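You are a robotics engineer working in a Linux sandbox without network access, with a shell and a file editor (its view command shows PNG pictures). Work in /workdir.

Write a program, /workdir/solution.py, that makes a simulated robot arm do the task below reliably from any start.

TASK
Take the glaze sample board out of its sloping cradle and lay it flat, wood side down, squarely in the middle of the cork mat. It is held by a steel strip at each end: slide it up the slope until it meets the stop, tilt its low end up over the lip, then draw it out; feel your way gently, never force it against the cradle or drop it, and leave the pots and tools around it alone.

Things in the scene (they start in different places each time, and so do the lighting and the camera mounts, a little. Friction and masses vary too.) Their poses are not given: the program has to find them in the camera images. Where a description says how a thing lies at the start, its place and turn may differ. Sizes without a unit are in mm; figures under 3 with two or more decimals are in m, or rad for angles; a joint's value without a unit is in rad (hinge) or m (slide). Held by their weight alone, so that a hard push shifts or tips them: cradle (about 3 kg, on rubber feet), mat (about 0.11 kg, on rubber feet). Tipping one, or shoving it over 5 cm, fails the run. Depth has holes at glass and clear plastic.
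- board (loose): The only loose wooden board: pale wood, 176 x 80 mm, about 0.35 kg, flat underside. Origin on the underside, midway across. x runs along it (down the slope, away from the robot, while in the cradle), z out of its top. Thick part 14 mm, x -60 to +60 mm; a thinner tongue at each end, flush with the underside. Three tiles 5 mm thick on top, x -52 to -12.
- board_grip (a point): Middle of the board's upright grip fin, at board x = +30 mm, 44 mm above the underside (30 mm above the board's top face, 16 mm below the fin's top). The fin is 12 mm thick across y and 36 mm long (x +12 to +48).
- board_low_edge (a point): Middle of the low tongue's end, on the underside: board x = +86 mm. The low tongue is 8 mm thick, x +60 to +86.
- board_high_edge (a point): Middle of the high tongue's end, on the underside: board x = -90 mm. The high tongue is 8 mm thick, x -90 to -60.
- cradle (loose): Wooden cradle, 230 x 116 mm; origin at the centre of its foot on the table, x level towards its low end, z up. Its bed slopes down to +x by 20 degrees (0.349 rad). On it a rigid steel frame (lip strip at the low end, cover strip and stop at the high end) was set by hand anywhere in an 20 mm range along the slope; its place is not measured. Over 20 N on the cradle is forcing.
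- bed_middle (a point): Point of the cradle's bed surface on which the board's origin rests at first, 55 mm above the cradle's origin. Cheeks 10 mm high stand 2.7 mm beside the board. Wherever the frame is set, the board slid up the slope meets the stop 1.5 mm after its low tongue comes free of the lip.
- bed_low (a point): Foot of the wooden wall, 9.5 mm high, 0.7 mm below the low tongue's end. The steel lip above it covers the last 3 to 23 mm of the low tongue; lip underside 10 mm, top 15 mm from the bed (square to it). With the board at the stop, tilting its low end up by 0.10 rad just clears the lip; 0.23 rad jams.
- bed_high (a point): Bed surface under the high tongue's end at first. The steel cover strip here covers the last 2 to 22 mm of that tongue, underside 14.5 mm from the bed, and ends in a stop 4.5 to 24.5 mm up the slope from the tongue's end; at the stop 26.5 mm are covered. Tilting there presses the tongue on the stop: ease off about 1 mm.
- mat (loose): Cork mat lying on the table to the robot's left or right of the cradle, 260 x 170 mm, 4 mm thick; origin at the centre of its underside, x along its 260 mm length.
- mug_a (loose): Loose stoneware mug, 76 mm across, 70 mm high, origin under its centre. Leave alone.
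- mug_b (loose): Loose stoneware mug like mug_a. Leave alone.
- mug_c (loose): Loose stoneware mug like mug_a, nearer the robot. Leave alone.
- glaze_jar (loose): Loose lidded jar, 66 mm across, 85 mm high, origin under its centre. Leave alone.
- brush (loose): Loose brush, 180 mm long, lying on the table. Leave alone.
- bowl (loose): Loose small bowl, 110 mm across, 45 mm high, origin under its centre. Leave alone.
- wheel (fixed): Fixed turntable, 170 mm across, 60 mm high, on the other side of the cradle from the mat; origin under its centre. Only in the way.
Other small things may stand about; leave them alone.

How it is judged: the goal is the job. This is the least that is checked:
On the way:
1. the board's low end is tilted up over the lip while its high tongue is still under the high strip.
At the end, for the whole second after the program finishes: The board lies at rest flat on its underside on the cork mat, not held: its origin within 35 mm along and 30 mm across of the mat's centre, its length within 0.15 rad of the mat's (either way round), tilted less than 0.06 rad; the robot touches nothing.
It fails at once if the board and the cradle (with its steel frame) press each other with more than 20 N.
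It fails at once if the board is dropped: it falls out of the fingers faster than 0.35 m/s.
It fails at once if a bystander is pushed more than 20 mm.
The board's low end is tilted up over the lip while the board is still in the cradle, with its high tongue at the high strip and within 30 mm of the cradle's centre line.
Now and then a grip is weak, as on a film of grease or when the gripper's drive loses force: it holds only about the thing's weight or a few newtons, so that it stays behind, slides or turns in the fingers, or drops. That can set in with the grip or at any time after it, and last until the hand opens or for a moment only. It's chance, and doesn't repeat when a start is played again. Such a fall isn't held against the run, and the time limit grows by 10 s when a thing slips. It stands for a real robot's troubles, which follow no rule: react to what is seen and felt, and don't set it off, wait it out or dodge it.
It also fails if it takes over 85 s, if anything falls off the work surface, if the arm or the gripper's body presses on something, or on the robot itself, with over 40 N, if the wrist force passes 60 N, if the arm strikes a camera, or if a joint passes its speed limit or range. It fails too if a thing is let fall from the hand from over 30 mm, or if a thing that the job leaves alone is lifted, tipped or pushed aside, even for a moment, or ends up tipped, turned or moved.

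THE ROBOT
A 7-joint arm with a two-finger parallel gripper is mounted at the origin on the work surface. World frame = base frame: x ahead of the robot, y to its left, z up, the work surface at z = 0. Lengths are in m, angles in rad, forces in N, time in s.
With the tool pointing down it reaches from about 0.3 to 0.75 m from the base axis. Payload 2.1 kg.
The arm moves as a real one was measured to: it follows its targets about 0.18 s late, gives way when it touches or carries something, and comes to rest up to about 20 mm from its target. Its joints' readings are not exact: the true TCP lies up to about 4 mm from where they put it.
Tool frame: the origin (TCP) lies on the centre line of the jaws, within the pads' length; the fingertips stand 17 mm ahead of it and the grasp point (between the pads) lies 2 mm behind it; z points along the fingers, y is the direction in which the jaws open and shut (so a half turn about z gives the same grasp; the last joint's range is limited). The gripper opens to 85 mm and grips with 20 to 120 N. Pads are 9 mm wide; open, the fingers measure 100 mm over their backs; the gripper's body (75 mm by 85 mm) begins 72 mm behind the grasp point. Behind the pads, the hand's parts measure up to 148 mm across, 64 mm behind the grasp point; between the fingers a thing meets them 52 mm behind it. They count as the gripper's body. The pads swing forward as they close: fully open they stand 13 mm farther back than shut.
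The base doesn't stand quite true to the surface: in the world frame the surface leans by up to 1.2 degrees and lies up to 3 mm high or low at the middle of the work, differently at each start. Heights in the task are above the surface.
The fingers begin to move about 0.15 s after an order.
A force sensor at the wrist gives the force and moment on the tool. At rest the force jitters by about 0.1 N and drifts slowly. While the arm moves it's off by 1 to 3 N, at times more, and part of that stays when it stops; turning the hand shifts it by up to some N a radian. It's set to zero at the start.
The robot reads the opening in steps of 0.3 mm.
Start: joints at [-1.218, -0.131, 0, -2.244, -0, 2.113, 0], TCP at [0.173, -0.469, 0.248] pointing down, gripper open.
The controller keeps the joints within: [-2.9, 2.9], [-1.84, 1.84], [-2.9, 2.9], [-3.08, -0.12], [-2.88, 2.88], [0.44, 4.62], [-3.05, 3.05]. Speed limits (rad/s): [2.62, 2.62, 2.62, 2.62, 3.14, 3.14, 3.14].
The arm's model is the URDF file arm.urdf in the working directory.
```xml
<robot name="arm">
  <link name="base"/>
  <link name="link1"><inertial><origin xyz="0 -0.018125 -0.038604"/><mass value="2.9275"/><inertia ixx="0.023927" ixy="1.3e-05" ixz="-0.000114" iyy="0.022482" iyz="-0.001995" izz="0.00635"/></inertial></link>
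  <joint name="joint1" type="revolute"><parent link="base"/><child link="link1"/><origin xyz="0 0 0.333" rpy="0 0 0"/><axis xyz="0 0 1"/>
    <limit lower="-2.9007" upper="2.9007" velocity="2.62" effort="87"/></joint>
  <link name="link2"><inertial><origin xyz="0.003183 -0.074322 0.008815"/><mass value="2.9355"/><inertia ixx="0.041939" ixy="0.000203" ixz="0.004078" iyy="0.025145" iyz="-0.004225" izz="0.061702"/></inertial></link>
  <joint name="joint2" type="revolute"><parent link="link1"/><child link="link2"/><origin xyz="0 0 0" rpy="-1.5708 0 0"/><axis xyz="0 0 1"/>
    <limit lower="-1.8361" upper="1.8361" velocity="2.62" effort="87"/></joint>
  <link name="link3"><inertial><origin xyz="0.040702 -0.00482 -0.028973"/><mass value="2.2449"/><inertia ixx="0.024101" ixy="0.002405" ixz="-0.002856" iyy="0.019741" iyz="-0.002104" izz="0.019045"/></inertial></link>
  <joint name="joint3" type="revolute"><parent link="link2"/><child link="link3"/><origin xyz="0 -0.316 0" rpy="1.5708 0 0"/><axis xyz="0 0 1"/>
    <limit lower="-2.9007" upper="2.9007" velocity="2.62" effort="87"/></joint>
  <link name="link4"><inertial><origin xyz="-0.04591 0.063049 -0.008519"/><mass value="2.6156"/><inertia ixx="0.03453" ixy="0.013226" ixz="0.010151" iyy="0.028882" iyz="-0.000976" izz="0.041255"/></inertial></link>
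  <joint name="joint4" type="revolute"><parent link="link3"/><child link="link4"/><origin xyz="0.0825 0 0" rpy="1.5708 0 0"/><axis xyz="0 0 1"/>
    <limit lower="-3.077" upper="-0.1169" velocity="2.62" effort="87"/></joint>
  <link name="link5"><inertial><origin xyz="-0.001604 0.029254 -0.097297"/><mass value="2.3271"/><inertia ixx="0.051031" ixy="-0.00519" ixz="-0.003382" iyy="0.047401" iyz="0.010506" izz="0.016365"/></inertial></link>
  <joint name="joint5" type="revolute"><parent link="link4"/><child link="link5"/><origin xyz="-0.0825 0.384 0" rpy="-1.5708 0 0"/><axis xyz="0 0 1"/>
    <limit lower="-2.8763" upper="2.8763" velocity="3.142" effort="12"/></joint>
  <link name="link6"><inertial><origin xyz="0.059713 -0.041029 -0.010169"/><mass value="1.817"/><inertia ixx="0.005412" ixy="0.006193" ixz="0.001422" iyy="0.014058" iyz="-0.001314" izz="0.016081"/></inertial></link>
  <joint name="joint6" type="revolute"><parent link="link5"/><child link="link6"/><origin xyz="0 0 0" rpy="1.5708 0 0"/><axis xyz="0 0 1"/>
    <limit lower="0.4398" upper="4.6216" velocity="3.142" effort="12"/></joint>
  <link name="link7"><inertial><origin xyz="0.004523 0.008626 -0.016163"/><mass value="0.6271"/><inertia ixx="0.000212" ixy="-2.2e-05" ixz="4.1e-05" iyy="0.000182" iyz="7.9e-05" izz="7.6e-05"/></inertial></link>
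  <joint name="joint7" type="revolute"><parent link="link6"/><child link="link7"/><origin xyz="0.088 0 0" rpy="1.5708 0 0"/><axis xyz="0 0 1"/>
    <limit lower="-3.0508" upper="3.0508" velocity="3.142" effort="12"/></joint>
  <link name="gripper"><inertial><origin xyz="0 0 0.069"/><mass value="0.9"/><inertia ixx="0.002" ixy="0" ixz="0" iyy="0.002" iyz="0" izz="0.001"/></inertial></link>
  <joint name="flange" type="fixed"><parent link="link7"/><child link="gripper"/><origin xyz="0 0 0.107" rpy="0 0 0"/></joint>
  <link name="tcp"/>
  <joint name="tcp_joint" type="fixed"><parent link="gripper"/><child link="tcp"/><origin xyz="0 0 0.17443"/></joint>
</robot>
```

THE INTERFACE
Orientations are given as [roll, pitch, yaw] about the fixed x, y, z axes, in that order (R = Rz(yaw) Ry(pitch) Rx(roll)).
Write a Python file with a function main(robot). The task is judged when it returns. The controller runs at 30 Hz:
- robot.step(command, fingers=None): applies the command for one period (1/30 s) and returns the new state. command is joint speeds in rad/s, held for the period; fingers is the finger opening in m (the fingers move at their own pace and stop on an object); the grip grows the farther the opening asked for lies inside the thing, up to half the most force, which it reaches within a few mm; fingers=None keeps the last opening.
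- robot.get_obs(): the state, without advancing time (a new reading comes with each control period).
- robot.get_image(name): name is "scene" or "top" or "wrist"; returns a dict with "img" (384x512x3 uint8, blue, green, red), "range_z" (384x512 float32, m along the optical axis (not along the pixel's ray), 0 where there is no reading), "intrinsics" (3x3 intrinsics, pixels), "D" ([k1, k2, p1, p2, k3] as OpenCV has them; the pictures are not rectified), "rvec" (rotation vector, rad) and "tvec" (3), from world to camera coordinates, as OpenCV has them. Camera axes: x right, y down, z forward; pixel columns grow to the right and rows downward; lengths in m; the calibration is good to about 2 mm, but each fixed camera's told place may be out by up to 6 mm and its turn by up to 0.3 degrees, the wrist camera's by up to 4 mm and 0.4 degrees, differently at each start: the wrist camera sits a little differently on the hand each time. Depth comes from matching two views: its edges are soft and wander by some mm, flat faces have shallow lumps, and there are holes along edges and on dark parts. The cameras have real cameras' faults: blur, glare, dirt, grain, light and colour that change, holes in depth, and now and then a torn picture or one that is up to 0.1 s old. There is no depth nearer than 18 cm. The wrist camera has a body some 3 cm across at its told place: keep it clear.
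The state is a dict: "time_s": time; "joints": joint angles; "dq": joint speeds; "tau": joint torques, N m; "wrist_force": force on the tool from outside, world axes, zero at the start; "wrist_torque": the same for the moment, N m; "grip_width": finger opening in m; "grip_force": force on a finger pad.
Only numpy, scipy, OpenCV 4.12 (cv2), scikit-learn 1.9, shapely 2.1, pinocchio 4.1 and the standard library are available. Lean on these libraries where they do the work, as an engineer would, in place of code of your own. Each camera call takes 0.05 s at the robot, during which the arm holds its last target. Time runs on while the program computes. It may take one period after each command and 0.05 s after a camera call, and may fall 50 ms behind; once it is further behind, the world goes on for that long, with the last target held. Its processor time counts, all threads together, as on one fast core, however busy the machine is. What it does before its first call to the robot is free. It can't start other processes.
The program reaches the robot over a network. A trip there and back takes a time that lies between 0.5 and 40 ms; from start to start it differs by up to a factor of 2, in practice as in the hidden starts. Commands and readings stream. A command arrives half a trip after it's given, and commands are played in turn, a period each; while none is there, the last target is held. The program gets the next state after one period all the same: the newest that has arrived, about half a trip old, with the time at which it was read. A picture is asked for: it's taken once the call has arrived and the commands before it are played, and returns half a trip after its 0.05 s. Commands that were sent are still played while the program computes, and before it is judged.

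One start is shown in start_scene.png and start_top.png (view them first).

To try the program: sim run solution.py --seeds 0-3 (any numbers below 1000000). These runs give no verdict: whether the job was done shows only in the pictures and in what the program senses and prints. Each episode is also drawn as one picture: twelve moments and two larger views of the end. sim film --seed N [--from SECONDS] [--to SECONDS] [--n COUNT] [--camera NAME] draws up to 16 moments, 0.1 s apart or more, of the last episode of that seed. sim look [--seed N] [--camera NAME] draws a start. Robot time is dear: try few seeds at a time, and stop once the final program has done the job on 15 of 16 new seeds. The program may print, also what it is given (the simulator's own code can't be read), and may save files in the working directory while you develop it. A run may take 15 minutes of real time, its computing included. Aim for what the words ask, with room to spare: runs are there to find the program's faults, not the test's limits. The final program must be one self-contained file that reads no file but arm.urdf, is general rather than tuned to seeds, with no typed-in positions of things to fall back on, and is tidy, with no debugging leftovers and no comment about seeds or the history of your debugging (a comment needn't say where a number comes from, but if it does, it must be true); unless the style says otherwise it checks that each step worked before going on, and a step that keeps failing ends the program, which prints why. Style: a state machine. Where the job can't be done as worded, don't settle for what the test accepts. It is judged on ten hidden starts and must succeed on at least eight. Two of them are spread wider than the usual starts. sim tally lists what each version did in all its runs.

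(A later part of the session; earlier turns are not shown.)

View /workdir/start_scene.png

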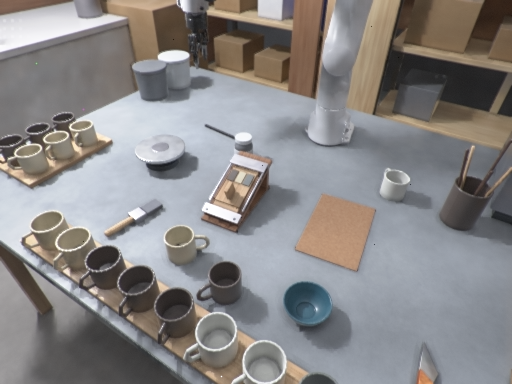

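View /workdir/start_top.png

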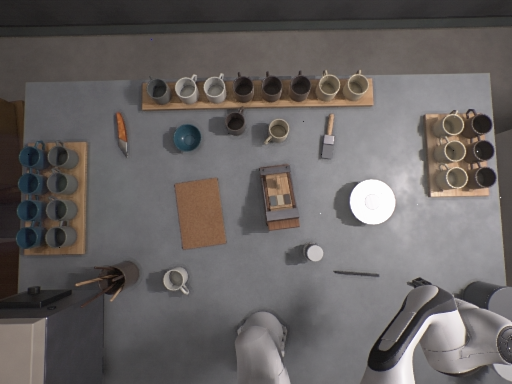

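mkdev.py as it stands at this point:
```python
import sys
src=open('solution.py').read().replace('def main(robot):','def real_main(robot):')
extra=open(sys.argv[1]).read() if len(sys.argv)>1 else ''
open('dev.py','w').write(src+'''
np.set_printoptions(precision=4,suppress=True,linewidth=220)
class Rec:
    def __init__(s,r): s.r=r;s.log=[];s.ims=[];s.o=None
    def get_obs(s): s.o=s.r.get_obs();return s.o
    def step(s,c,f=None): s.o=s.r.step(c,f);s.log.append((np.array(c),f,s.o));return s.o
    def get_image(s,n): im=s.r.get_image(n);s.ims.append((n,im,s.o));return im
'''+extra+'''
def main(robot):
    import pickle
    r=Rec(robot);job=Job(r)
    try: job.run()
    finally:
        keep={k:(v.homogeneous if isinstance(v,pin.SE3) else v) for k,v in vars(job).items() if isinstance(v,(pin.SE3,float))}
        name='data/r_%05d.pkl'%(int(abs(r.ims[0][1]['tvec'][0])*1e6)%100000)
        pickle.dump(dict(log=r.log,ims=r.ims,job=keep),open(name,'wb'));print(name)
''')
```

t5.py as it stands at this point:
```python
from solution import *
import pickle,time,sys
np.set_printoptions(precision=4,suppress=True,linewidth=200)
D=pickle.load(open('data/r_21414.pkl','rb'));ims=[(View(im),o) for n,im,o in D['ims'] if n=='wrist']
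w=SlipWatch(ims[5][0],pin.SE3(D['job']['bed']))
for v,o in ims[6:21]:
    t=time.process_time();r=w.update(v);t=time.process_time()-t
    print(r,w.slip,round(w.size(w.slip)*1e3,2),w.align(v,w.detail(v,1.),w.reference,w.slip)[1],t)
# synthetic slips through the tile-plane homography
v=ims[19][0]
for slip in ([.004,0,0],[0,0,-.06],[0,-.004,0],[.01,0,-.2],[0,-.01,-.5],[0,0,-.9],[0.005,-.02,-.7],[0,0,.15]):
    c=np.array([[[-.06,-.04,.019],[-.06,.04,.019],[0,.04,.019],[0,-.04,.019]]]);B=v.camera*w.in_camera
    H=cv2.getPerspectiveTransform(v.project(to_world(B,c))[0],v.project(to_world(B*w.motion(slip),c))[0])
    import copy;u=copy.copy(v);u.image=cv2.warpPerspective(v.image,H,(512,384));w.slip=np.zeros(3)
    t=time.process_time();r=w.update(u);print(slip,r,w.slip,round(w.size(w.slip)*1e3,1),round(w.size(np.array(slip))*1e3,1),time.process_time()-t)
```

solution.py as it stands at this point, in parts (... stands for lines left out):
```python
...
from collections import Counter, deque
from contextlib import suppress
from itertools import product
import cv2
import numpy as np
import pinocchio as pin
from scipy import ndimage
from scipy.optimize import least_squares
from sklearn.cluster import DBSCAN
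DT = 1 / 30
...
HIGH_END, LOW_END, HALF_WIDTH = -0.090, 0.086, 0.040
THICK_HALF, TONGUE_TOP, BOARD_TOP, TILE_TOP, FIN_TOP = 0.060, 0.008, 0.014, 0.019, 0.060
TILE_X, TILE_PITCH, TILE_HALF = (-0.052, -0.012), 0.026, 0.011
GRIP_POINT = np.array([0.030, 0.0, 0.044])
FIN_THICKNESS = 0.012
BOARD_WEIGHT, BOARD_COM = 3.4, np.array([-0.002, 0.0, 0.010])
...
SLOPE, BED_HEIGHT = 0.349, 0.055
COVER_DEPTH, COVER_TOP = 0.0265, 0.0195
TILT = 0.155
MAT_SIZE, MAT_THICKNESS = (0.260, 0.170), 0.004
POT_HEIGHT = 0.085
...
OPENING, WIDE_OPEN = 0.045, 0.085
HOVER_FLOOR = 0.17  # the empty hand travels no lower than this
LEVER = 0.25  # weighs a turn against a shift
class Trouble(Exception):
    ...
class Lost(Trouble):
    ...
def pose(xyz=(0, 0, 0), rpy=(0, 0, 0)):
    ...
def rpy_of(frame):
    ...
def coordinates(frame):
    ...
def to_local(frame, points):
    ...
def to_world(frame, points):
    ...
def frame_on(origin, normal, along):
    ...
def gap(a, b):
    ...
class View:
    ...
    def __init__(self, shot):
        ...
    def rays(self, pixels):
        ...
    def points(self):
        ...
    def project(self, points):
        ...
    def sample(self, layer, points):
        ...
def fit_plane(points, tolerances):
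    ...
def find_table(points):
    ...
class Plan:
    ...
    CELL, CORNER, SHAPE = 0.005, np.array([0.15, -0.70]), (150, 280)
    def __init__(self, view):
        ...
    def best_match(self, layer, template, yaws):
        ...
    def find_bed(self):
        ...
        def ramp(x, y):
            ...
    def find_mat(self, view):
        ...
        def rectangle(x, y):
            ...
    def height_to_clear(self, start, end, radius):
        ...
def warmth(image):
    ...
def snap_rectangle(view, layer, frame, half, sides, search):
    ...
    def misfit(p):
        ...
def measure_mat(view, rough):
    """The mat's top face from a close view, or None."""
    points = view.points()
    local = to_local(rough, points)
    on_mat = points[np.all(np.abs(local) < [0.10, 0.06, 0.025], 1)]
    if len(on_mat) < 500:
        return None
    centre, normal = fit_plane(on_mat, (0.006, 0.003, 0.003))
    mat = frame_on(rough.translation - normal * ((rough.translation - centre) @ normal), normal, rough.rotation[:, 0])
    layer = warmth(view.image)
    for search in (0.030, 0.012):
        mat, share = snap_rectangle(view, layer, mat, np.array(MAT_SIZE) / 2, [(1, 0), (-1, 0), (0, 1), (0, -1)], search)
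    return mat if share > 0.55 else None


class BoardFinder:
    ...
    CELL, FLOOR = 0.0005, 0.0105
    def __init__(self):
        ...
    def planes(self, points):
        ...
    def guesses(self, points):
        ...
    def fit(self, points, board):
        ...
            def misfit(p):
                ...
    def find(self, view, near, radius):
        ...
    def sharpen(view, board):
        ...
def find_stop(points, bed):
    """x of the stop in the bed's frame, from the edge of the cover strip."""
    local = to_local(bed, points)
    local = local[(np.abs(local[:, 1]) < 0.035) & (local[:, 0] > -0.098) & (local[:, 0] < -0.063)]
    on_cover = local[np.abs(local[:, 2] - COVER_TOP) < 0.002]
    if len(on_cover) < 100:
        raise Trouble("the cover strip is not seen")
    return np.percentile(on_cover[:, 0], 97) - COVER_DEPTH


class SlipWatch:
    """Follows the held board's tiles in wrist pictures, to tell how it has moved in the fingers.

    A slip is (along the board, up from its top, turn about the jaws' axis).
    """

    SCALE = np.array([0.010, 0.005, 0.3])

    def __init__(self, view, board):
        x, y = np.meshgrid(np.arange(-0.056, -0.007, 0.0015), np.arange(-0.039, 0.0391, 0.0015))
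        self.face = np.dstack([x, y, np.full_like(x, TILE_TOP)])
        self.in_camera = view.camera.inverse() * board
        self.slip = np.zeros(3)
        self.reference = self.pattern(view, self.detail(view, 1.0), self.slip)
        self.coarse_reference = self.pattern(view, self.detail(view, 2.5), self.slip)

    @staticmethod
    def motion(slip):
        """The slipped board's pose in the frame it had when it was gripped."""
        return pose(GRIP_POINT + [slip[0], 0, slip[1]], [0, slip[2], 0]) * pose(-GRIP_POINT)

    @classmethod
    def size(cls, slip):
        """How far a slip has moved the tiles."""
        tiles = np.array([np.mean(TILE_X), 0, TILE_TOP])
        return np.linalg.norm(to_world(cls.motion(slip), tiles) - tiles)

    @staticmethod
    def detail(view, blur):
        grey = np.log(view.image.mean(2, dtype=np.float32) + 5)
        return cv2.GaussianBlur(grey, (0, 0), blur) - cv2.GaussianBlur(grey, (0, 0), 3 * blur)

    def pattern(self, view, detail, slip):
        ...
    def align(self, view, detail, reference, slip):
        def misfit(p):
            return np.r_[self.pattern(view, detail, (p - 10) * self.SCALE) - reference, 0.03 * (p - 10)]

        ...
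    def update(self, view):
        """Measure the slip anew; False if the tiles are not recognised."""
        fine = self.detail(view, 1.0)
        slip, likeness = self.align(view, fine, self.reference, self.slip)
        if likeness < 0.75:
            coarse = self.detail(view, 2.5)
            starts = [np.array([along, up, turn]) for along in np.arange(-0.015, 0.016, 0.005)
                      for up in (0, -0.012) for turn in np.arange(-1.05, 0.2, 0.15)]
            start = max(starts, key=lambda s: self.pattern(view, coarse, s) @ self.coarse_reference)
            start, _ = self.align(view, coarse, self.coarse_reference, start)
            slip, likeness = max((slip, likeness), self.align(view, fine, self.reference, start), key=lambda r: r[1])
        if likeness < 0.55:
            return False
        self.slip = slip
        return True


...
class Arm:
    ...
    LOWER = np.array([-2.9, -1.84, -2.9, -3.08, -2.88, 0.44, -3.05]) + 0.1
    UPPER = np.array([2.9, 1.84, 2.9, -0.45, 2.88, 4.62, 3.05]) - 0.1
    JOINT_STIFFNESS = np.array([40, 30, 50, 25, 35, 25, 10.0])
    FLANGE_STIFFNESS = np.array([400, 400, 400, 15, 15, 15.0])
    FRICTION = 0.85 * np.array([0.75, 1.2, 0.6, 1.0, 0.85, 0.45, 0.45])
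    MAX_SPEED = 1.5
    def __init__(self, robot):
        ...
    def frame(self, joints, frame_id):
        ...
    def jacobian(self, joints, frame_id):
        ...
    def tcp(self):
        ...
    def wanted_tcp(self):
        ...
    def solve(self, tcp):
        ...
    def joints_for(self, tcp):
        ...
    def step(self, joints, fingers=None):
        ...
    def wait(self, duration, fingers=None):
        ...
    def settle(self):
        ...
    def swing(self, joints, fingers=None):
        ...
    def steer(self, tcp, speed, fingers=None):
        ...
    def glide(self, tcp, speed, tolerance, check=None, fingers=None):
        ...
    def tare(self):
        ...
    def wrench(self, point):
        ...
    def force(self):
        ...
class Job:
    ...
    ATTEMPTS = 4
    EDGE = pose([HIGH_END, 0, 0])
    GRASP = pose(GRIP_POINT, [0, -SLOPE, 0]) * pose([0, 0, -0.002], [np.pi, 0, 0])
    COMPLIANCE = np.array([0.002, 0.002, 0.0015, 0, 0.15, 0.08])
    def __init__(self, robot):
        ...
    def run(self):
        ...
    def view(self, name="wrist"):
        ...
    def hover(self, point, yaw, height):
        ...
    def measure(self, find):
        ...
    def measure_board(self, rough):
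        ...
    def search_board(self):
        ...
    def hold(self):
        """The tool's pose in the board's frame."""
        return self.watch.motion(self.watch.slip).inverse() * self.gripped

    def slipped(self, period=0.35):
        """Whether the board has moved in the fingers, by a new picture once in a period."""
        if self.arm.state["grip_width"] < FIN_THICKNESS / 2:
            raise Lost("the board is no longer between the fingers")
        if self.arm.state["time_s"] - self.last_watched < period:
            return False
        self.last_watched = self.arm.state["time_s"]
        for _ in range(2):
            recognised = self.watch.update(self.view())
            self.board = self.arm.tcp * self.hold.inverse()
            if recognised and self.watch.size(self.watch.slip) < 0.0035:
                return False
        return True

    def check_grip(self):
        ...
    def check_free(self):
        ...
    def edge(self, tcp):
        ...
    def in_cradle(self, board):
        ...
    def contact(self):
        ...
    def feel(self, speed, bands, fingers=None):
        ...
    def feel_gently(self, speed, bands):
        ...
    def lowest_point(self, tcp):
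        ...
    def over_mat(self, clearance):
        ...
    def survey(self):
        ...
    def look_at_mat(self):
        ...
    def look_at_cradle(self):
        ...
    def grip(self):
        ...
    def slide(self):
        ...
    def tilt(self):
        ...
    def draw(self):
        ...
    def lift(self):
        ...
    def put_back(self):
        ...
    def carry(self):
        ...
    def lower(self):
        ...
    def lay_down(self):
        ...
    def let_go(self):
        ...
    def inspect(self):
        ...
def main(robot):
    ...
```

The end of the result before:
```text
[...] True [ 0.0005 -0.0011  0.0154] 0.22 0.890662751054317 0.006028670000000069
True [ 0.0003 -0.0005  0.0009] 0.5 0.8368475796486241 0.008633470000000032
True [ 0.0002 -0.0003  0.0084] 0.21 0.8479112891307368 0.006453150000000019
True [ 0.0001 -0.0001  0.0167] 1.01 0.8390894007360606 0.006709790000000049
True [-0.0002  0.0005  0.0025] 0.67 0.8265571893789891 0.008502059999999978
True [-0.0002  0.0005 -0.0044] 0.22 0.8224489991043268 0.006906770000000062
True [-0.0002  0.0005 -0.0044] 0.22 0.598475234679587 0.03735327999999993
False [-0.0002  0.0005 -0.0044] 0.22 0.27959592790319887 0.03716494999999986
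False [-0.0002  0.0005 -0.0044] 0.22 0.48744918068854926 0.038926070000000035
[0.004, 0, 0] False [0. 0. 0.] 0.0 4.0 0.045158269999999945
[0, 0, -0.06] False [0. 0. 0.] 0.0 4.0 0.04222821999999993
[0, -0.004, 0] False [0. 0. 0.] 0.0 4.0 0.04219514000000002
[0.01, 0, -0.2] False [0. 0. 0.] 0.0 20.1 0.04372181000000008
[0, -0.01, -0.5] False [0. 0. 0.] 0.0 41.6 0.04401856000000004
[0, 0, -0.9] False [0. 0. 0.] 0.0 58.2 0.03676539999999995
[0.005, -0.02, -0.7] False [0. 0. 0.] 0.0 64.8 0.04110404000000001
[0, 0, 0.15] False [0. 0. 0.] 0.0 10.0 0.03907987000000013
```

```bash
cd /workdir; python3 - <<'E'
s=open('solution.py').read()
s=s.replace('''        grey = np.log(view.image.mean(2, dtype=np.float32) + 5)
        return cv2.GaussianBlur(grey, (0, 0), blur) - cv2.GaussianBlur(grey, (0, 0), 3 * blur)''','''        layer = warmth(view.image)
        return cv2.GaussianBlur(layer, (0, 0), blur) - cv2.GaussianBlur(layer, (0, 0), 3 * blur)''').replace("self.detail(view, 1.0)","self.detail(view, 1.3)")
open('solution.py','w').write(s)
E
sed -i 's/w.detail(v,1.)/w.detail(v,1.3)/' t5.py
cat >> t5.py <<'E'
T=[]
for i in (5,12,17,18,19,20):
    v=ims[i][0];T.append(cv2.vconcat([v.image[80:230,200:360],cv2.cvtColor(np.clip(warmth(v.image)[80:230,200:360]*600+60,0,255).astype(np.uint8),cv2.COLOR_GRAY2BGR)]))
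cv2.imwrite('z.png',cv2.resize(cv2.hconcat(T),None,fx=1.8,fy=1.8))
E
OMP_NUM_THREADS=1 OPENBLAS_NUM_THREADS=1 python3 t5.py
```

View /workdir/z.png

```text
True [0.     0.0001 0.0095] 0.67 0.9882585461040004 0.008511190000000002
True [-0.0001  0.0002  0.0017] 0.3 0.9891364316050069 0.008783319999999928
True [-0.0001  0.0002  0.0017] 0.3 0.9864012505646295 0.006888659999999991
True [ 0.0001 -0.0001  0.001 ] 0.11 0.9874685897306528 0.00840249999999998
True [ 0.0002 -0.0002  0.0124] 0.61 0.9856925928660283 0.008978219999999926
True [ 0.0003 -0.0006  0.0104] 0.06 0.9851186323824453 0.007744749999999967
True [ 0.0002 -0.0005  0.0051] 0.16 0.9790988621282398 0.00835366000000004
True [ 0.0004 -0.001   0.0013] 1.03 0.9732919352709986 0.008060230000000002
True [ 0.0002 -0.0007  0.0097] 0.06 0.9783165343231929 0.010025850000000003
True [ 0.0001 -0.0003  0.0171] 0.82 0.9816050572073406 0.00893383999999997
True [ 0.0002 -0.0004  0.0125] 0.39 0.9834677239359293 0.00733267999999998
True [ 0.0002 -0.0004  0.0031] 0.25 0.9847113070641238 0.008783320000000039
True [ 0.0006 -0.002  -0.0437] 4.95 0.7870236380655161 0.00988885000000006
True [ 0.0014 -0.0033 -0.0216] 5.01 0.813592885166608 0.01287916999999994
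True [ 0.0006 -0.0011 -0.0003] 1.29 0.9531520103441663 0.01234363000000005
[0.004, 0, 0] True [ 0.0059 -0.0042 -0.0077] 7.7 4.0 0.013664740000000064
[0, 0, -0.06] True [ 0.002  -0.0046 -0.0631] 9.2 4.0 0.012851539999999995
[0, -0.004, 0] True [ 0.0015 -0.0077 -0.0161] 8.9 4.0 0.014350379999999996
[0.01, 0, -0.2] True [ 0.0132 -0.006  -0.1815] 25.2 20.1 0.04310228000000005
[0, -0.01, -0.5] True [ 0.0023 -0.0155 -0.5057] 47.9 41.6 0.04523103000000006
[0, 0, -0.9] True [ 0.0065 -0.007  -0.8557] 65.0 58.2 0.04866699000000008
[0.005, -0.02, -0.7] True [ 0.0092 -0.0269 -0.6844] 72.0 64.8 0.0491521800000001
[0, 0, 0.15] True [ 0.0016 -0.0035  0.1355] 5.3 10.0 0.01265970999999988
```

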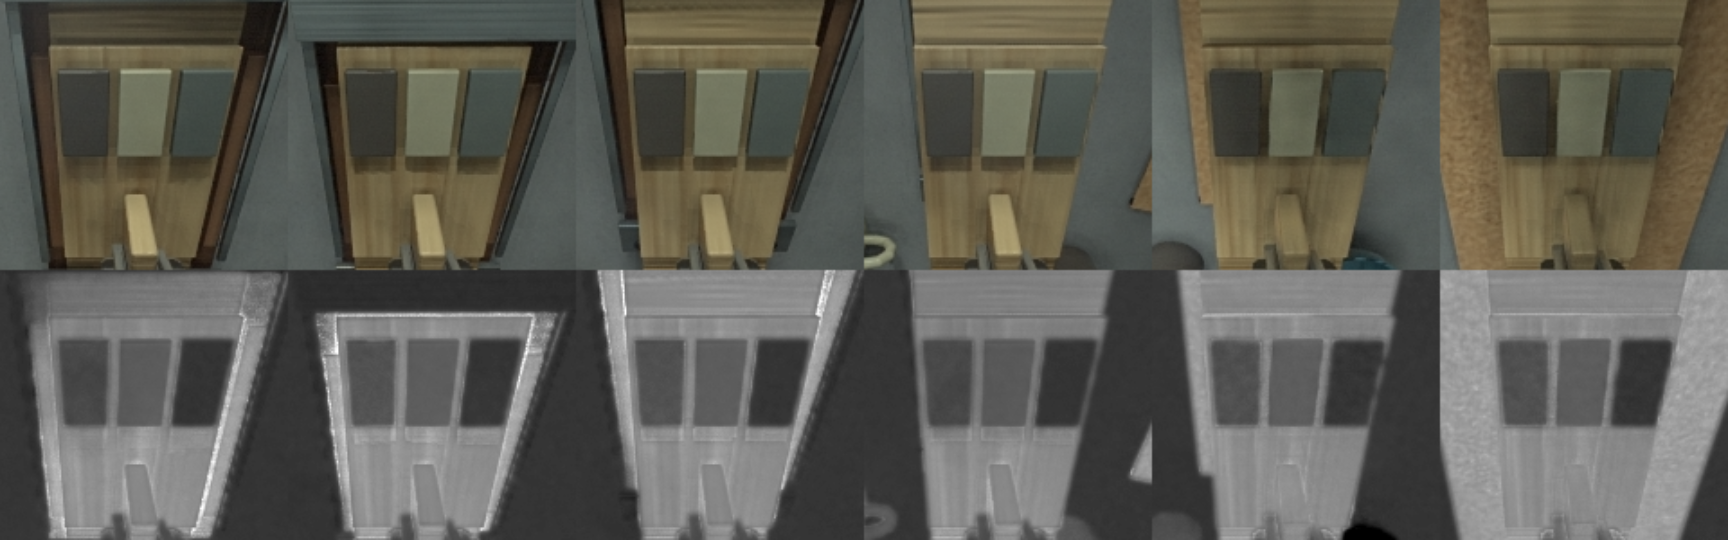

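```bash
cd /workdir; python3 - <<'E'
s=open('solution.py').read()
s=s.replace('''        layer = warmth(view.image)
        return cv2.GaussianBlur(layer, (0, 0), blur) - cv2.GaussianBlur(layer, (0, 0), 3 * blur)''','''        return cv2.GaussianBlur(warmth(view.image), (0, 0), blur)''').replace("self.detail(view, 1.3)","self.detail(view, 1.0)")
s=s.replace("np.arange(-0.056, -0.007, 0.0015), np.arange(-0.039, 0.0391, 0.0015)","np.arange(-0.057, -0.006, 0.001), np.arange(-0.030, 0.0301, 0.001)").replace("0.03 * (p - 10)","0.01 * (p - 10)").replace("if likeness < 0.75","if likeness < 0.85").replace("if likeness < 0.55","if likeness < 0.7")
open('solution.py','w').write(s)
E
sed -i 's/w.detail(v,1.3)/w.detail(v,1.)/' t5.py
OMP_NUM_THREADS=1 OPENBLAS_NUM_THREADS=1 python3 t5.py
```

```text
True [ 0.     -0.      0.0106] 0.68 0.9981200392923978 0.009574480000000052
True [-0.0004  0.0009 -0.0183] 0.2 0.9859913504846871 0.010154590000000074
True [-0.0002  0.0005 -0.0104] 0.13 0.9851708400166583 0.007578269999999998
True [-0.0002  0.0005 -0.0181] 0.7 0.9855319407205543 0.008081579999999922
True [-0.0002  0.0006 -0.0009] 0.63 0.9865249274337774 0.008632069999999992
True [-0.0002  0.0003 -0.0054] 0.03 0.9856416375302933 0.008570650000000013
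True [-0.0003  0.0007 -0.017 ] 0.4 0.9846353918383234 0.008918700000000057
True [-0.0002  0.0004 -0.0272] 1.32 0.9815381027996737 0.008290999999999937
True [-0.0004  0.0005 -0.0125] 0.26 0.9829002167769745 0.007988129999999982
True [-0.0005  0.001   0.0002] 1.09 0.9847966127046622 0.00897661999999999
True [-0.0004  0.0008 -0.0009] 0.84 0.9874033758126891 0.008542229999999984
True [-0.0002  0.0006 -0.0071] 0.14 0.9883910533819293 0.008883660000000071
True [-0.0001  0.0005 -0.0227] 1.0 0.9941422344776514 0.008040840000000049
True [ 0.0008 -0.0013  0.0021] 1.43 0.9847044473521721 0.01177130999999998
True [ 0.0004 -0.0006 -0.0175] 1.9 0.983486161331051 0.009446740000000009
[0.004, 0, 0] True [ 0.0049 -0.0015  0.0036] 5.0 4.0 0.014943299999999993
[0, 0, -0.06] True [ 0.0008 -0.0013 -0.0601] 5.5 4.0 0.011388399999999965
[0, -0.004, 0] True [ 0.0008 -0.0052 -0.0012] 5.4 4.0 0.012903930000000008
[0.01, 0, -0.2] True [ 0.0143 -0.0067 -0.1115] 22.1 20.1 0.01535714999999982
[0, -0.01, -0.5] True [-0.0011 -0.0097 -0.5359] 42.9 41.6 0.05518940999999988
[0, 0, -0.9] True [-0.0006 -0.0008 -0.9237] 59.7 58.2 0.05040561999999982
[0.005, -0.02, -0.7] True [ 0.0034 -0.02   -0.7393] 66.2 64.8 0.05428680000000008
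[0, 0, 0.15] True [ 0.0008 -0.0013  0.1517] 8.6 10.0 0.010550110000000057
```

```bash
cd /workdir; python3 - <<'E'
s=open('solution.py').read()
s=s.replace('''        return self.watch.motion(self.watch.slip).inverse() * self.gripped
''','''        return self.watch.motion(self.watch.slip).inverse() * self.gripped if self.watch.moved else self.gripped
''')
s=s.replace('''    @classmethod
    def size(cls, slip):
        """How far a slip has moved the tiles."""
        tiles = np.array([np.mean(TILE_X), 0, TILE_TOP])
        return np.linalg.norm(to_world(cls.motion(slip), tiles) - tiles)
''','''    @property
    def moved(self):
        """Whether the tiles have moved by more than the measurement's noise."""
        tiles = np.array([np.mean(TILE_X), 0, TILE_TOP])
        return np.linalg.norm(to_world(self.motion(self.slip), tiles) - tiles) > 0.004
''').replace("if recognised and self.watch.size(self.watch.slip) < 0.0035:","if recognised and not self.watch.moved:")
open('solution.py','w').write(s)
E
cat > trace.py <<'E'
TR=[];SL=[];CUR=['']
def _wrap(name):
    f=getattr(Job,name)
    def g(self):
        CUR[0]=name;n=len(TR);m=len(SL)
        try: return f(self)
        finally:
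            if len(TR)>n:
                c=np.array([t[3] for t in TR[n:]]);print('      |F|max %.1f'%np.linalg.norm(c[:,:3],axis=1).max(),'min',c.min(0).round(1),'max',c.max(0).round(1),'edge',(TR[-1][2]*1e3).round(1),'stop %.1f'%(self.stop*1e3))
            if len(SL)>m:
                print('      slip max %.1f mm'%max(s[3] for s in SL[m:]),'last',SL[-1][2],'unrecognised',sum(not s[1] for s in SL[m:]))
    g.__name__=name;setattr(Job,name,g)
for _n in 'grip slide tilt draw lift put_back carry lower lay_down let_go inspect'.split(): _wrap(_n)
_feel=Job.feel
def feel(self,*a,**k):
    c=_feel(self,*a,**k);TR.append((self.arm.state['time_s'],self.aim.copy(),self.edge(self.arm.tcp),c));return c
Job.feel=feel
_up=SlipWatch.update
def up(self,v):
    r=_up(self,v);t=np.array([-.032,0,.019]);SL.append((0,r,self.slip.copy(),1e3*np.linalg.norm(to_world(self.motion(self.slip),t)-t)));return r
SlipWatch.update=up
E
sed -i "s/job=keep)/job=keep,tr=globals().get('TR'),sl=globals().get('SL'))/" mkdev.py
python3 mkdev.py trace.py; sim run dev.py --seeds 0,2,3 || sim run dev.py --seeds 2-4
```

```text
seed 0: stopped at 32.11 s: the program stopped with an error, or used up its computing time (32.11 s, 0.67 s of it while the program computed)
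  peaks (forces smoothed over 0.04 s; joint_speed as a share of its limit): {'wrist_N': 8.21, 'joint_speed': 0.35}
  printed:
    Traceback (most recent call last):
      File "/workdir/dev.py", line 953, in main
        pickle.dump(dict(log=r.log,ims=r.ims,job=keep,tr=globals().get('TR'),sl=globals().get('SL')),open(name,'wb'));print(name)
        ~~~~~~~~~~~^^^^^^^^^^^^^^^^^^^^^^^^^^^^^^^^^^^^^^^^^^^^^^^^^^^^^^^^^^^^^^^^^^^^^^^^^^^^^^^^^^^^^^^^^^^^^^^^^^
    OSError: [Errno 27] File too large
      0.0 s  survey
      0.0 s  look_at_mat
      3.6 s  look_at_cradle
      5.5 s  grip
     10.2 s  slide
          |F|max 7.4 min [-2.2 -0.3  2.1 -0.1 -0.5 -0.1] max [7.  0.8 4.6 0.2 0.2 0.1] edge [-100.4    0.3    1.3   -1.    -8.7    0.2] stop -101.8
          slip max 1.7 mm last [ 0.0001  0.     -0.0109] unrecognised 0
     13.5 s  tilt
          |F|max 7.6 min [ 1.3 -0.8  1.9 -0.2 -0.  -0.1] max [7.3 0.9 3.3 0.2 0.4 0.1] edge [ -99.5    0.8    1.2    0.6 -148.     0.1] stop -101.8
          slip max 1.3 mm last [-0.0004  0.0007 -0.0254] unrecognised 0
     16.7 s  draw
          |F|max 3.5 min [-1.8 -0.5  1.2 -0.1  0.3 -0. ] max [2.6 0.6 3.1 0.2 0.4 0. ] edge [ -64.8    0.7    1.1    1.2 -152.6    3.6] stop -101.8
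          slip max 1.6 mm last [ 0.0002 -0.0003  0.0156] unrecognised 0
     19.6 s  lift
          |F|max 1.4 min [-0.3 -0.1 -0.9 -0.1  0.2 -0. ] max [ 1.1  0.5  1.3  0.   0.5 -0. ] edge [ -61.     0.8   24.5    3.5 -156.4    1.3] stop -101.8
          slip max 0.4 mm last [ 0.0003 -0.0005  0.0025] unrecognised 0
     20.9 s  carry
          slip max 1.5 mm last [ 0.0008 -0.0019  0.0095] unrecognised 0
     23.9 s  lower
          slip max 1.8 mm last [ 0.0008 -0.0019  0.004 ] unrecognised 0
     25.6 s  lay_down
          slip max 2.2 mm last [ 0.0008 -0.0019 -0.002 ] unrecognised 0
     27.7 s  let_go
     29.9 s  inspect
    board from the mat's middle: 3, -2, -0 mm, turned -0.004 rad, tilted 0.002 rad
    done: the board lies in the middle of the mat
seed 2: stopped at 105.01 s: out of time (105.01 s, 5.92 s of it while the program computed)
  peaks (forces smoothed over 0.04 s; joint_speed as a share of its limit): {'wrist_N': 7.94, 'joint_speed': 0.28}
  printed:
    Traceback (most recent call last):
      File "/workdir/dev.py", line 949, in main
        try: job.run()
             ~~~~~~~^^
      File "/workdir/dev.py", line 576, in run
        state = state()
      File "/workdir/dev.py", line 929, in g
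        try: return f(self)
                    ~^^^^^^
      File "/workdir/dev.py", line 901, in inspect
        board = self.measure_board(self.board)
      File "/workdir/dev.py", line 620, in measure_board
        self.hover(rough.translation, yaw, 0.125)
        ~~~~~~~~~~^^^^^^^^^^^^^^^^^^^^^^^^^^^^^^^
      File "/workdir/dev.py", line 602, in hover
        self.arm.swing(joints, WIDE_OPEN)
        ~~~~~~~~~~~~~~^^^^^^^^^^^^^^^^^^^
      File "/workdir/dev.py", line 507, in swing
        self.wait(0.5)
        ~~~~~~~~~^^^^^
      File "/workdir/dev.py", line 492, in wait
        self.step(self.wanted, fingers)
        ~~~~~~~~~^^^^^^^^^^^^^^^^^^^^^^
      File "/workdir/dev.py", line 483, in step
        before, self.state = self.state["time_s"], self.robot.step(command, fingers)
                                                   ~~~~~~~~~~~~~~~^^^^^^^^^^^^^^^^^^
      File "/workdir/dev.py", line 922, in step
        def step(s,c,f=None): s.o=s.r.step(c,f);s.log.append((np.array(c),f,s.o));return s.o
                                  ~~~~~~~~^^^^^
    Over: ended
    
    During handling of the above exception, another exception occurred:
    
    Traceback (most recent call last):
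      File "/workdir/dev.py", line 953, in main
        pickle.dump(dict(log=r.log,ims=r.ims,job=keep,tr=globals().get('TR'),sl=globals().get('SL')),open(name,'wb'));print(name)
        ~~~~~~~~~~~^^^^^^^^^^^^^^^^^^^^^^^^^^^^^^^^^^^^^^^^^^^^^^^^^^^^^^^^^^^^^^^^^^^^^^^^^^^^^^^^^^^^^^^^^^^^^^^^^^
    OSError: [Errno 27] File too large
      0.0 s  survey
      0.0 s  look_at_mat
      2.3 s  look_at_cradle
      4.1 s  grip
      8.7 s  slide
          |F|max 5.3 min [-2.9 -0.7  1.8 -0.1 -0.6 -0.1] max [4.4 0.3 4.4 0.1 0.2 0. ] edge [-113.2   -0.4    0.6   -0.1   -2.9    4.6] stop -109.5
          slip max 4.9 mm last [ 0.0049 -0.0002 -0.0002] unrecognised 0
    slide failed: the board has slipped in the fingers
     13.6 s  put_back
          |F|max 4.7 min [ 4.  -0.3  2.3  0.  -0.  -0. ] max [ 4.  -0.3  2.3  0.  -0.  -0. ] edge [-113.9   -0.3    0.7   -0.1   -3.2    4.7] stop -109.5
     13.7 s  let_go
     15.7 s  inspect
    board from the mat's middle: -33, 292, 58 mm, turned -0.023 rad, tilted 0.349 rad
     16.9 s  grip
     22.0 s  slide
          |F|max 7.3 min [-1.5 -1.4  1.3 -0.1 -0.3 -0.2] max [ 6.5 -0.3  3.5  0.1  0.1 -0. ] edge [-110.7   -0.6    4.     0.9  -10.4    3.5] stop -109.5
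          slip max 1.7 mm last [ 0.001  -0.0007 -0.0076] unrecognised 0
     24.2 s  tilt
          |F|max 7.8 min [ 2.2 -0.8  2.2 -0.3  0.1 -0.1] max [7.  0.9 4.4 0.2 0.4 0.1] edge [-109.8   -0.7    2.7    0.5 -142.8   -0.4] stop -109.5
          slip max 2.1 mm last [ 0.0016 -0.0012  0.0256] unrecognised 0
     27.4 s  draw
          |F|max 4.1 min [-0.9 -0.6 -0.3 -0.1  0.2 -0. ] max [3.2 1.  2.6 0.2 0.5 0.1] edge [ -73.1   -0.5    4.7    0.9 -153.1   -2.6] stop -109.5
          slip max 4.4 mm last [-0.0051  0.0084 -0.2094] unrecognised 0
    draw failed: the board has slipped in the fingers
     30.6 s  put_back
          |F|max 5.3 min [-2.  -0.2 -0.  -0.1 -0.6 -0. ] max [1.8 0.6 4.9 0.1 0.4 0. ] edge [-70.   -1.2   4.5  -2.  -85.2  -0.3] stop -109.5
     32.1 s  let_go
     34.1 s  inspect
    board from the mat's middle: 3, 293, 54 mm, turned -0.035 rad, tilted 0.240 rad
     40.3 s  grip
     48.3 s  tilt
          |F|max 3.6 min [-1.9 -0.7  1.2 -0.  -0.3 -0. ] max [-0.7  0.   3.1  0.1  0.1  0.1] edge [ -70.2    0.4   -0.9   -3.4 -117.4  -14.3] stop -109.5
          slip max 7.5 mm last [-0.0011 -0.0004 -0.1127] unrecognised 0
    tilt failed: the board has slipped in the fingers
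     48.8 s  put_back
          |F|max 5.1 min [-1.8 -1.3  1.3 -0.1 -0.6 -0.1] max [0.6 0.1 4.7 0.2 0.2 0. ] edge [-71.    0.8   2.9  -1.7 -82.8 -18.1] stop -109.5
     49.6 s  let_go
     51.6 s  inspect
    board from the mat's middle: 11, 291, 52 mm, turned -0.037 rad, tilted 0.235 rad
     53.0 s  grip
     59.3 s  tilt
          |F|max 4.6 min [-2.9  0.2  0.9 -0.1 -0.5 -0. ] max [-0.7  0.7  3.6  0.1  0.1  0. ] edge [ -62.    -1.6   -0.4   -5.5 -140.6   -3.6] stop -109.5
          slip max 9.5 mm last [ 0.0008 -0.0025  0.1815] unrecognised 0
    tilt failed: the board has slipped in the fingers
     60.1 s  put_back
          |F|max 3.9 min [-1.8 -0.5  1.1 -0.1 -0.6 -0. ] max [0.8 0.9 3.7 0.1 0.1 0. ] edge [ -62.6   -0.8    1.6   -3.5 -100.6   -9.8] stop -109.5
     61.1 s  let_go
     63.0 s  inspect
    board from the mat's middle: 13, 290, 52 mm, turned -0.038 rad, tilted 0.233 rad
     64.4 s  grip
     69.9 s  tilt
          |F|max 5.8 min [-3.1  0.2  2.  -0.1 -0.5 -0. ] max [-0.8  1.   4.8  0.1  0.2  0.1] edge [ -60.3   -1.6   -0.7   -3.9 -147.8   -8.7] stop -109.5
          slip max 3.7 mm last [-0.0002  0.0003  0.0507] unrecognised 0
     70.8 s  draw
     70.8 s  lift
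          |F|max 2.8 min [-1.1 -0.1 -1.3 -0.1 -0.  -0. ] max [0.5 0.5 2.6 0.1 0.2 0. ] edge [ -60.5   -0.6   21.8   -2.5 -160.3   -9.7] stop -109.5
          slip max 6.5 mm last [ 0.0014 -0.0028  0.1428] unrecognised 0
    lift failed: the board has slipped in the fingers
     72.2 s  put_back
          |F|max 5.0 min [-2.2 -0.9 -0.8 -0.2 -0.6 -0.1] max [0.5 0.6 4.4 0.1 0.2 0. ] edge [-62.3  -0.5   4.4  -1.3 -78.6 -15.6] stop -109.5
     74.5 s  let_go
     76.5 s  inspect
    board from the mat's middle: 14, 290, 51 mm, turned -0.039 rad, tilted 0.231 rad
     77.8 s  grip
     84.2 s  tilt
          |F|max 4.5 min [-2.9  0.2  1.3 -0.1 -0.5 -0. ] max [-0.7  0.9  3.5  0.   0.1  0.1] edge [ -58.9   -2.    -0.5   -5.7 -144.8   -5.6] stop -109.5
          slip max 4.7 mm last [ 0.0002 -0.0005  0.0705] unrecognised 0
    tilt failed: the board has slipped in the fingers
     85.0 s  put_back
          |F|max 4.8 min [-1.8 -0.7  1.8 -0.1 -0.6 -0. ] max [0.5 0.9 4.4 0.1 0.1 0. ] edge [ -59.6   -1.     1.5   -3.8 -104.4  -12.9] stop -109.5
     86.0 s  let_go
     88.0 s  inspect
    inspect failed: the board is not seen lying with its fin up
     94.3 s  inspect
    inspect failed: no viewpoint is within reach
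    100.1 s  inspect
    inspect failed: no viewpoint is within reach
    103.7 s  inspect
seed 3: stopped at 68.68 s: the program stopped with an error, or used up its computing time (68.68 s, 4.03 s of it while the program computed)
  peaks (forces smoothed over 0.04 s; joint_speed as a share of its limit): {'wrist_N': 8.15, 'joint_speed': 0.28}
  printed:
    Traceback (most recent call last):
      File "/workdir/dev.py", line 953, in main
        pickle.dump(dict(log=r.log,ims=r.ims,job=keep,tr=globals().get('TR'),sl=globals().get('SL')),open(name,'wb'));print(name)
        ~~~~~~~~~~~^^^^^^^^^^^^^^^^^^^^^^^^^^^^^^^^^^^^^^^^^^^^^^^^^^^^^^^^^^^^^^^^^^^^^^^^^^^^^^^^^^^^^^^^^^^^^^^^^^
    OSError: [Errno 27] File too large
      0.0 s  survey
      0.0 s  look_at_mat
      2.3 s  look_at_cradle
      4.2 s  grip
      8.6 s  slide
          |F|max 7.5 min [-2.9 -0.6  1.8 -0.1 -0.6 -0. ] max [6.9 1.2 4.8 0.2 0.2 0.2] edge [-108.8    1.2    2.8   -0.7   -7.4   -1.7] stop -109.4
          slip max 1.3 mm last [ 0.0014 -0.0017  0.0193] unrecognised 0
     13.5 s  tilt
          |F|max 7.8 min [ 1.7 -1.   0.7 -0.  -0.  -0.1] max [7.2 1.5 3.6 0.3 0.5 0.2] edge [-107.8    1.3    0.6   -0.7 -140.8    7.3] stop -109.4
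          slip max 1.2 mm last [ 0.0017 -0.001   0.0254] unrecognised 0
     16.8 s  draw
          |F|max 2.3 min [-0.6 -0.7 -0.1 -0.1  0.2 -0. ] max [1.7 0.6 1.6 0.2 0.4 0. ] edge [ -71.8    0.6    2.7   -1.9 -152.     9.6] stop -109.4
          slip max 1.9 mm last [ 0.0017 -0.0016  0.0224] unrecognised 0
     19.9 s  lift
          |F|max 0.6 min [-0.4 -0.2 -0.6 -0.1  0.1  0. ] max [0.2 0.5 0.5 0.1 0.3 0. ] edge [ -68.1    0.6   13.    -0.3 -153.5    7.9] stop -109.4
          slip max 9.4 mm last [ 0.0036 -0.005  -0.0493] unrecognised 0
    lift failed: the board has slipped in the fingers
     20.5 s  put_back
          |F|max 7.1 min [-2.1 -0.7 -0.1 -0.1 -0.6 -0. ] max [3.1 0.3 6.8 0.2 0.4 0. ] edge [ -69.6    1.2    5.5    0.3 -109.7    6.8] stop -109.4
     22.4 s  let_go
     24.4 s  inspect
    inspect failed: the board is not seen lying with its fin up
     31.3 s  inspect
    board from the mat's middle: 54, 289, 56 mm, turned 0.041 rad, tilted 0.237 rad
     35.4 s  grip
    grip failed: the fingers have no firm hold of the fin
     40.0 s  let_go
     42.0 s  inspect
    inspect failed: no viewpoint is within reach
     45.6 s  inspect
    inspect failed: no viewpoint is within reach
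     49.1 s  inspect
    board from the mat's middle: 54, 288, 55 mm, turned 0.038 rad, tilted 0.236 rad
     50.6 s  grip
     55.2 s  tilt
          |F|max 6.2 min [-3.6 -0.5  2.1  0.  -0.6 -0.1] max [-1.   0.8  5.   0.2  0.2  0.1] edge [ -63.2    0.6   -0.5    1.2 -146.2    5. ] stop -109.4
          slip max 0.8 mm last [-0.     -0.      0.0084] unrecognised 0
     56.3 s  draw
     56.3 s  lift
          |F|max 2.1 min [-1.  -0.6 -0.8 -0.1  0.1 -0. ] max [0.8 0.2 1.9 0.2 0.3 0.1] edge [ -62.2   -0.1   25.1    1.1 -162.2    4.8] stop -109.4
          slip max 1.1 mm last [ 0.0005 -0.0014  0.0053] unrecognised 0
     57.7 s  carry
          slip max 1.1 mm last [ 0.0005 -0.0009  0.0003] unrecognised 0
     60.4 s  lower
          slip max 1.0 mm last [ 0.0006 -0.0011  0.0069] unrecognised 0
     62.2 s  lay_down
          slip max 0.8 mm last [ 0.0006 -0.0011  0.0069] unrecognised 0
     64.5 s  let_go
     66.6 s  inspect
    board from the mat's middle: 0, -2, 0 mm, turned -0.004 rad, tilted 0.004 rad
    done: the board lies in the middle of the mat
seed 0 drawn, picture: /workdir/pics/film_12_0.png
seed 2 drawn, picture: /workdir/pics/film_12_2.png
seed 3 drawn, picture: /workdir/pics/film_12_3.png
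3 run
```

```bash
cd /workdir; ls -la data; wc -l solution.py; sim film --seed 2 --from 26 --to 62 --n 16 --camera wrist; sim film --seed 3 --from 20 --to 50 --n 16 --camera wrist;  sim film --seed 2 --from 84 --to 100 --n 8 --camera wrist
```

```text
total 276928
drwxr-xr-x 2 agent agent     4096 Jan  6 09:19 .
drwxr-xr-x 4 agent agent     4096 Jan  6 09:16 ..
-rw-r--r-- 1 agent agent  8531029 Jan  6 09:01 e_5764.pkl
-rw-r--r-- 1 agent agent  8531029 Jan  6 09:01 e_6259.pkl
-rw-r--r-- 1 agent agent 67108864 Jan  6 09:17 r_00038.pkl
-rw-r--r-- 1 agent agent 67108864 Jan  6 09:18 r_10668.pkl
-rw-r--r-- 1 agent agent 67108864 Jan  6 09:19 r_11471.pkl
-rw-r--r-- 1 agent agent 32117025 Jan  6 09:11 r_21414.pkl
-rw-r--r-- 1 agent agent  5507335 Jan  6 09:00 s0_3754.pkl
-rw-r--r-- 1 agent agent  5507335 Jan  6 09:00 s1_3965.pkl
-rw-r--r-- 1 agent agent  5507335 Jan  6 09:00 s2_4741.pkl
-rw-r--r-- 1 agent agent  5507335 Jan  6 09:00 s3_5051.pkl
-rw-r--r-- 1 agent agent  5507335 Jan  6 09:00 s4_8499.pkl
-rw-r--r-- 1 agent agent  5507335 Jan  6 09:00 s5_8627.pkl
916 solution.py
picture: /workdir/pics/part_0_2.png
picture: /workdir/pics/part_1_3.png
picture: /workdir/pics/part_2_2.png
```

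View /workdir/pics/part_0_2.png

View /workdir/pics/part_1_3.png

```bash
cd /workdir; cat > salvage.py <<'E'
import pickle,io,sys,numpy as np
for fn in ('r_10668','r_11471'):
    u=pickle._Unpickler(open('data/%s.pkl'%fn,'rb'))
    try:u.load()
    except Exception as e: print(type(e))
    objs=list(u.memo.values())
    ims=[o for o in objs if isinstance(o,tuple) and len(o)==3 and isinstance(o[0],str) and isinstance(o[1],dict) and 'img' in o[1]]
    log=[o for o in objs if isinstance(o,tuple) and len(o)==3 and isinstance(o[0],np.ndarray) and isinstance(o[2],dict)]
    print(fn,len(ims),ims[-1][2]['time_s'],len(log),log[-1][2]['time_s'])
    pickle.dump(dict(ims=ims,log=log),open('data/v%s.pkl'%fn,'wb'))
E
python3 salvage.py; rm data/r_00038.pkl data/r_10668.pkl data/r_11471.pkl; grep -n "^class \|^def " solution.py
```

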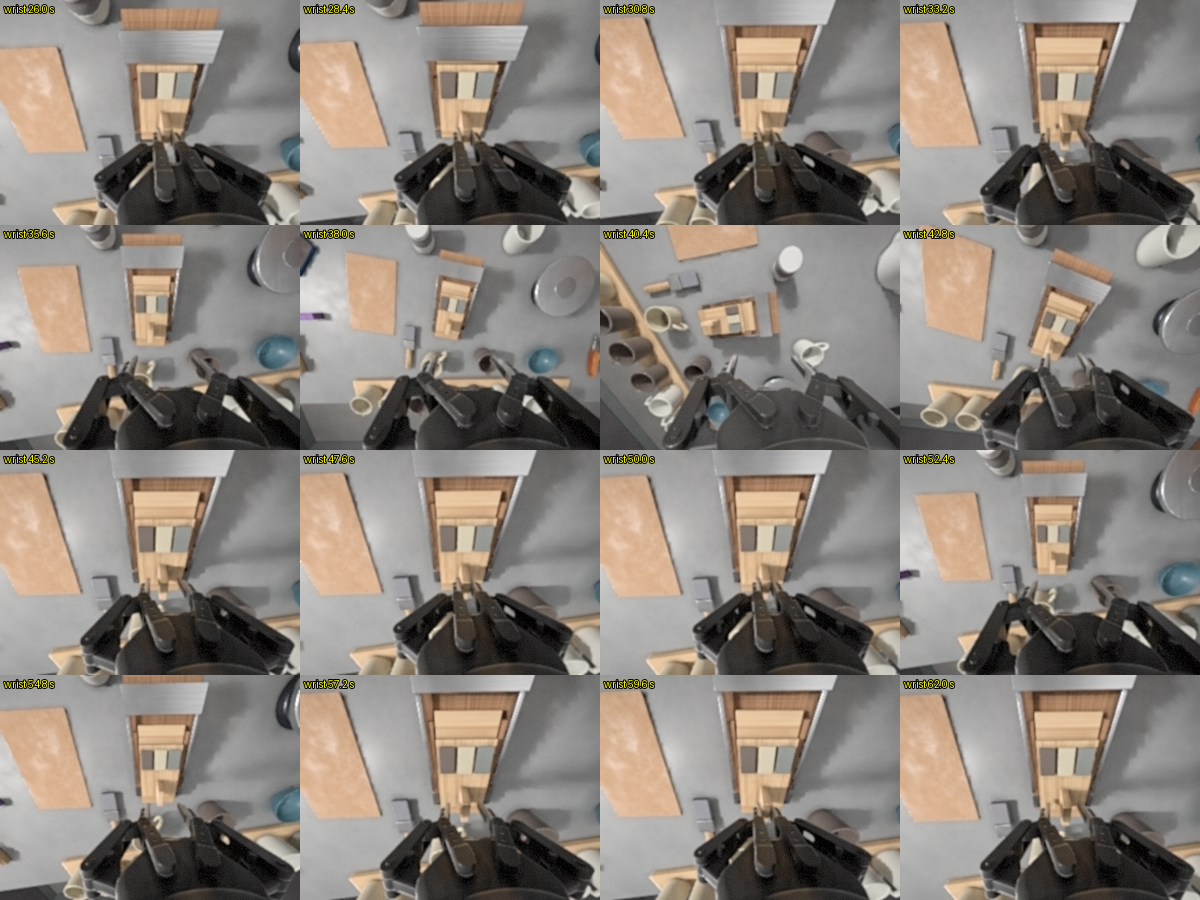

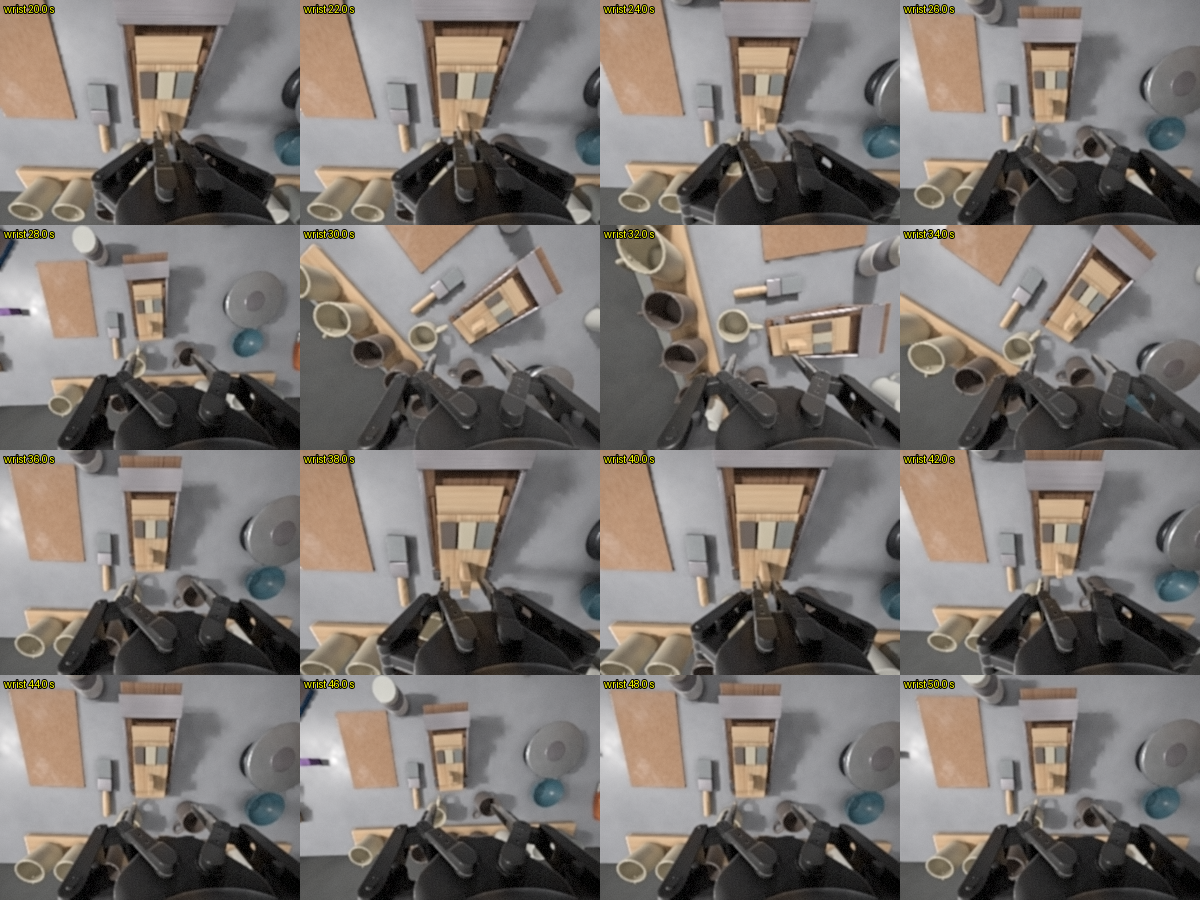

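```text
<class 'EOFError'>
r_10668 48 31.3167 1762 68.475
<class 'EOFError'>
r_11471 47 29.0833 2749 104.9917
41:class Trouble(Exception):
45:class Lost(Trouble):
49:def pose(xyz=(0, 0, 0), rpy=(0, 0, 0)):
53:def rpy_of(frame):
57:def coordinates(frame):
61:def to_local(frame, points):
65:def to_world(frame, points):
69:def frame_on(origin, normal, along):
77:def gap(a, b):
84:class View:
117:def fit_plane(points, tolerances):
127:def find_table(points):
137:class Plan:
207:def warmth(image):
213:def snap_rectangle(view, layer, frame, half, sides, search):
238:def measure_mat(view, rough):
253:class BoardFinder:
340:def find_stop(points, bed):
350:class SlipWatch:
413:class Arm:
542:class Job:
915:def main(robot):
```

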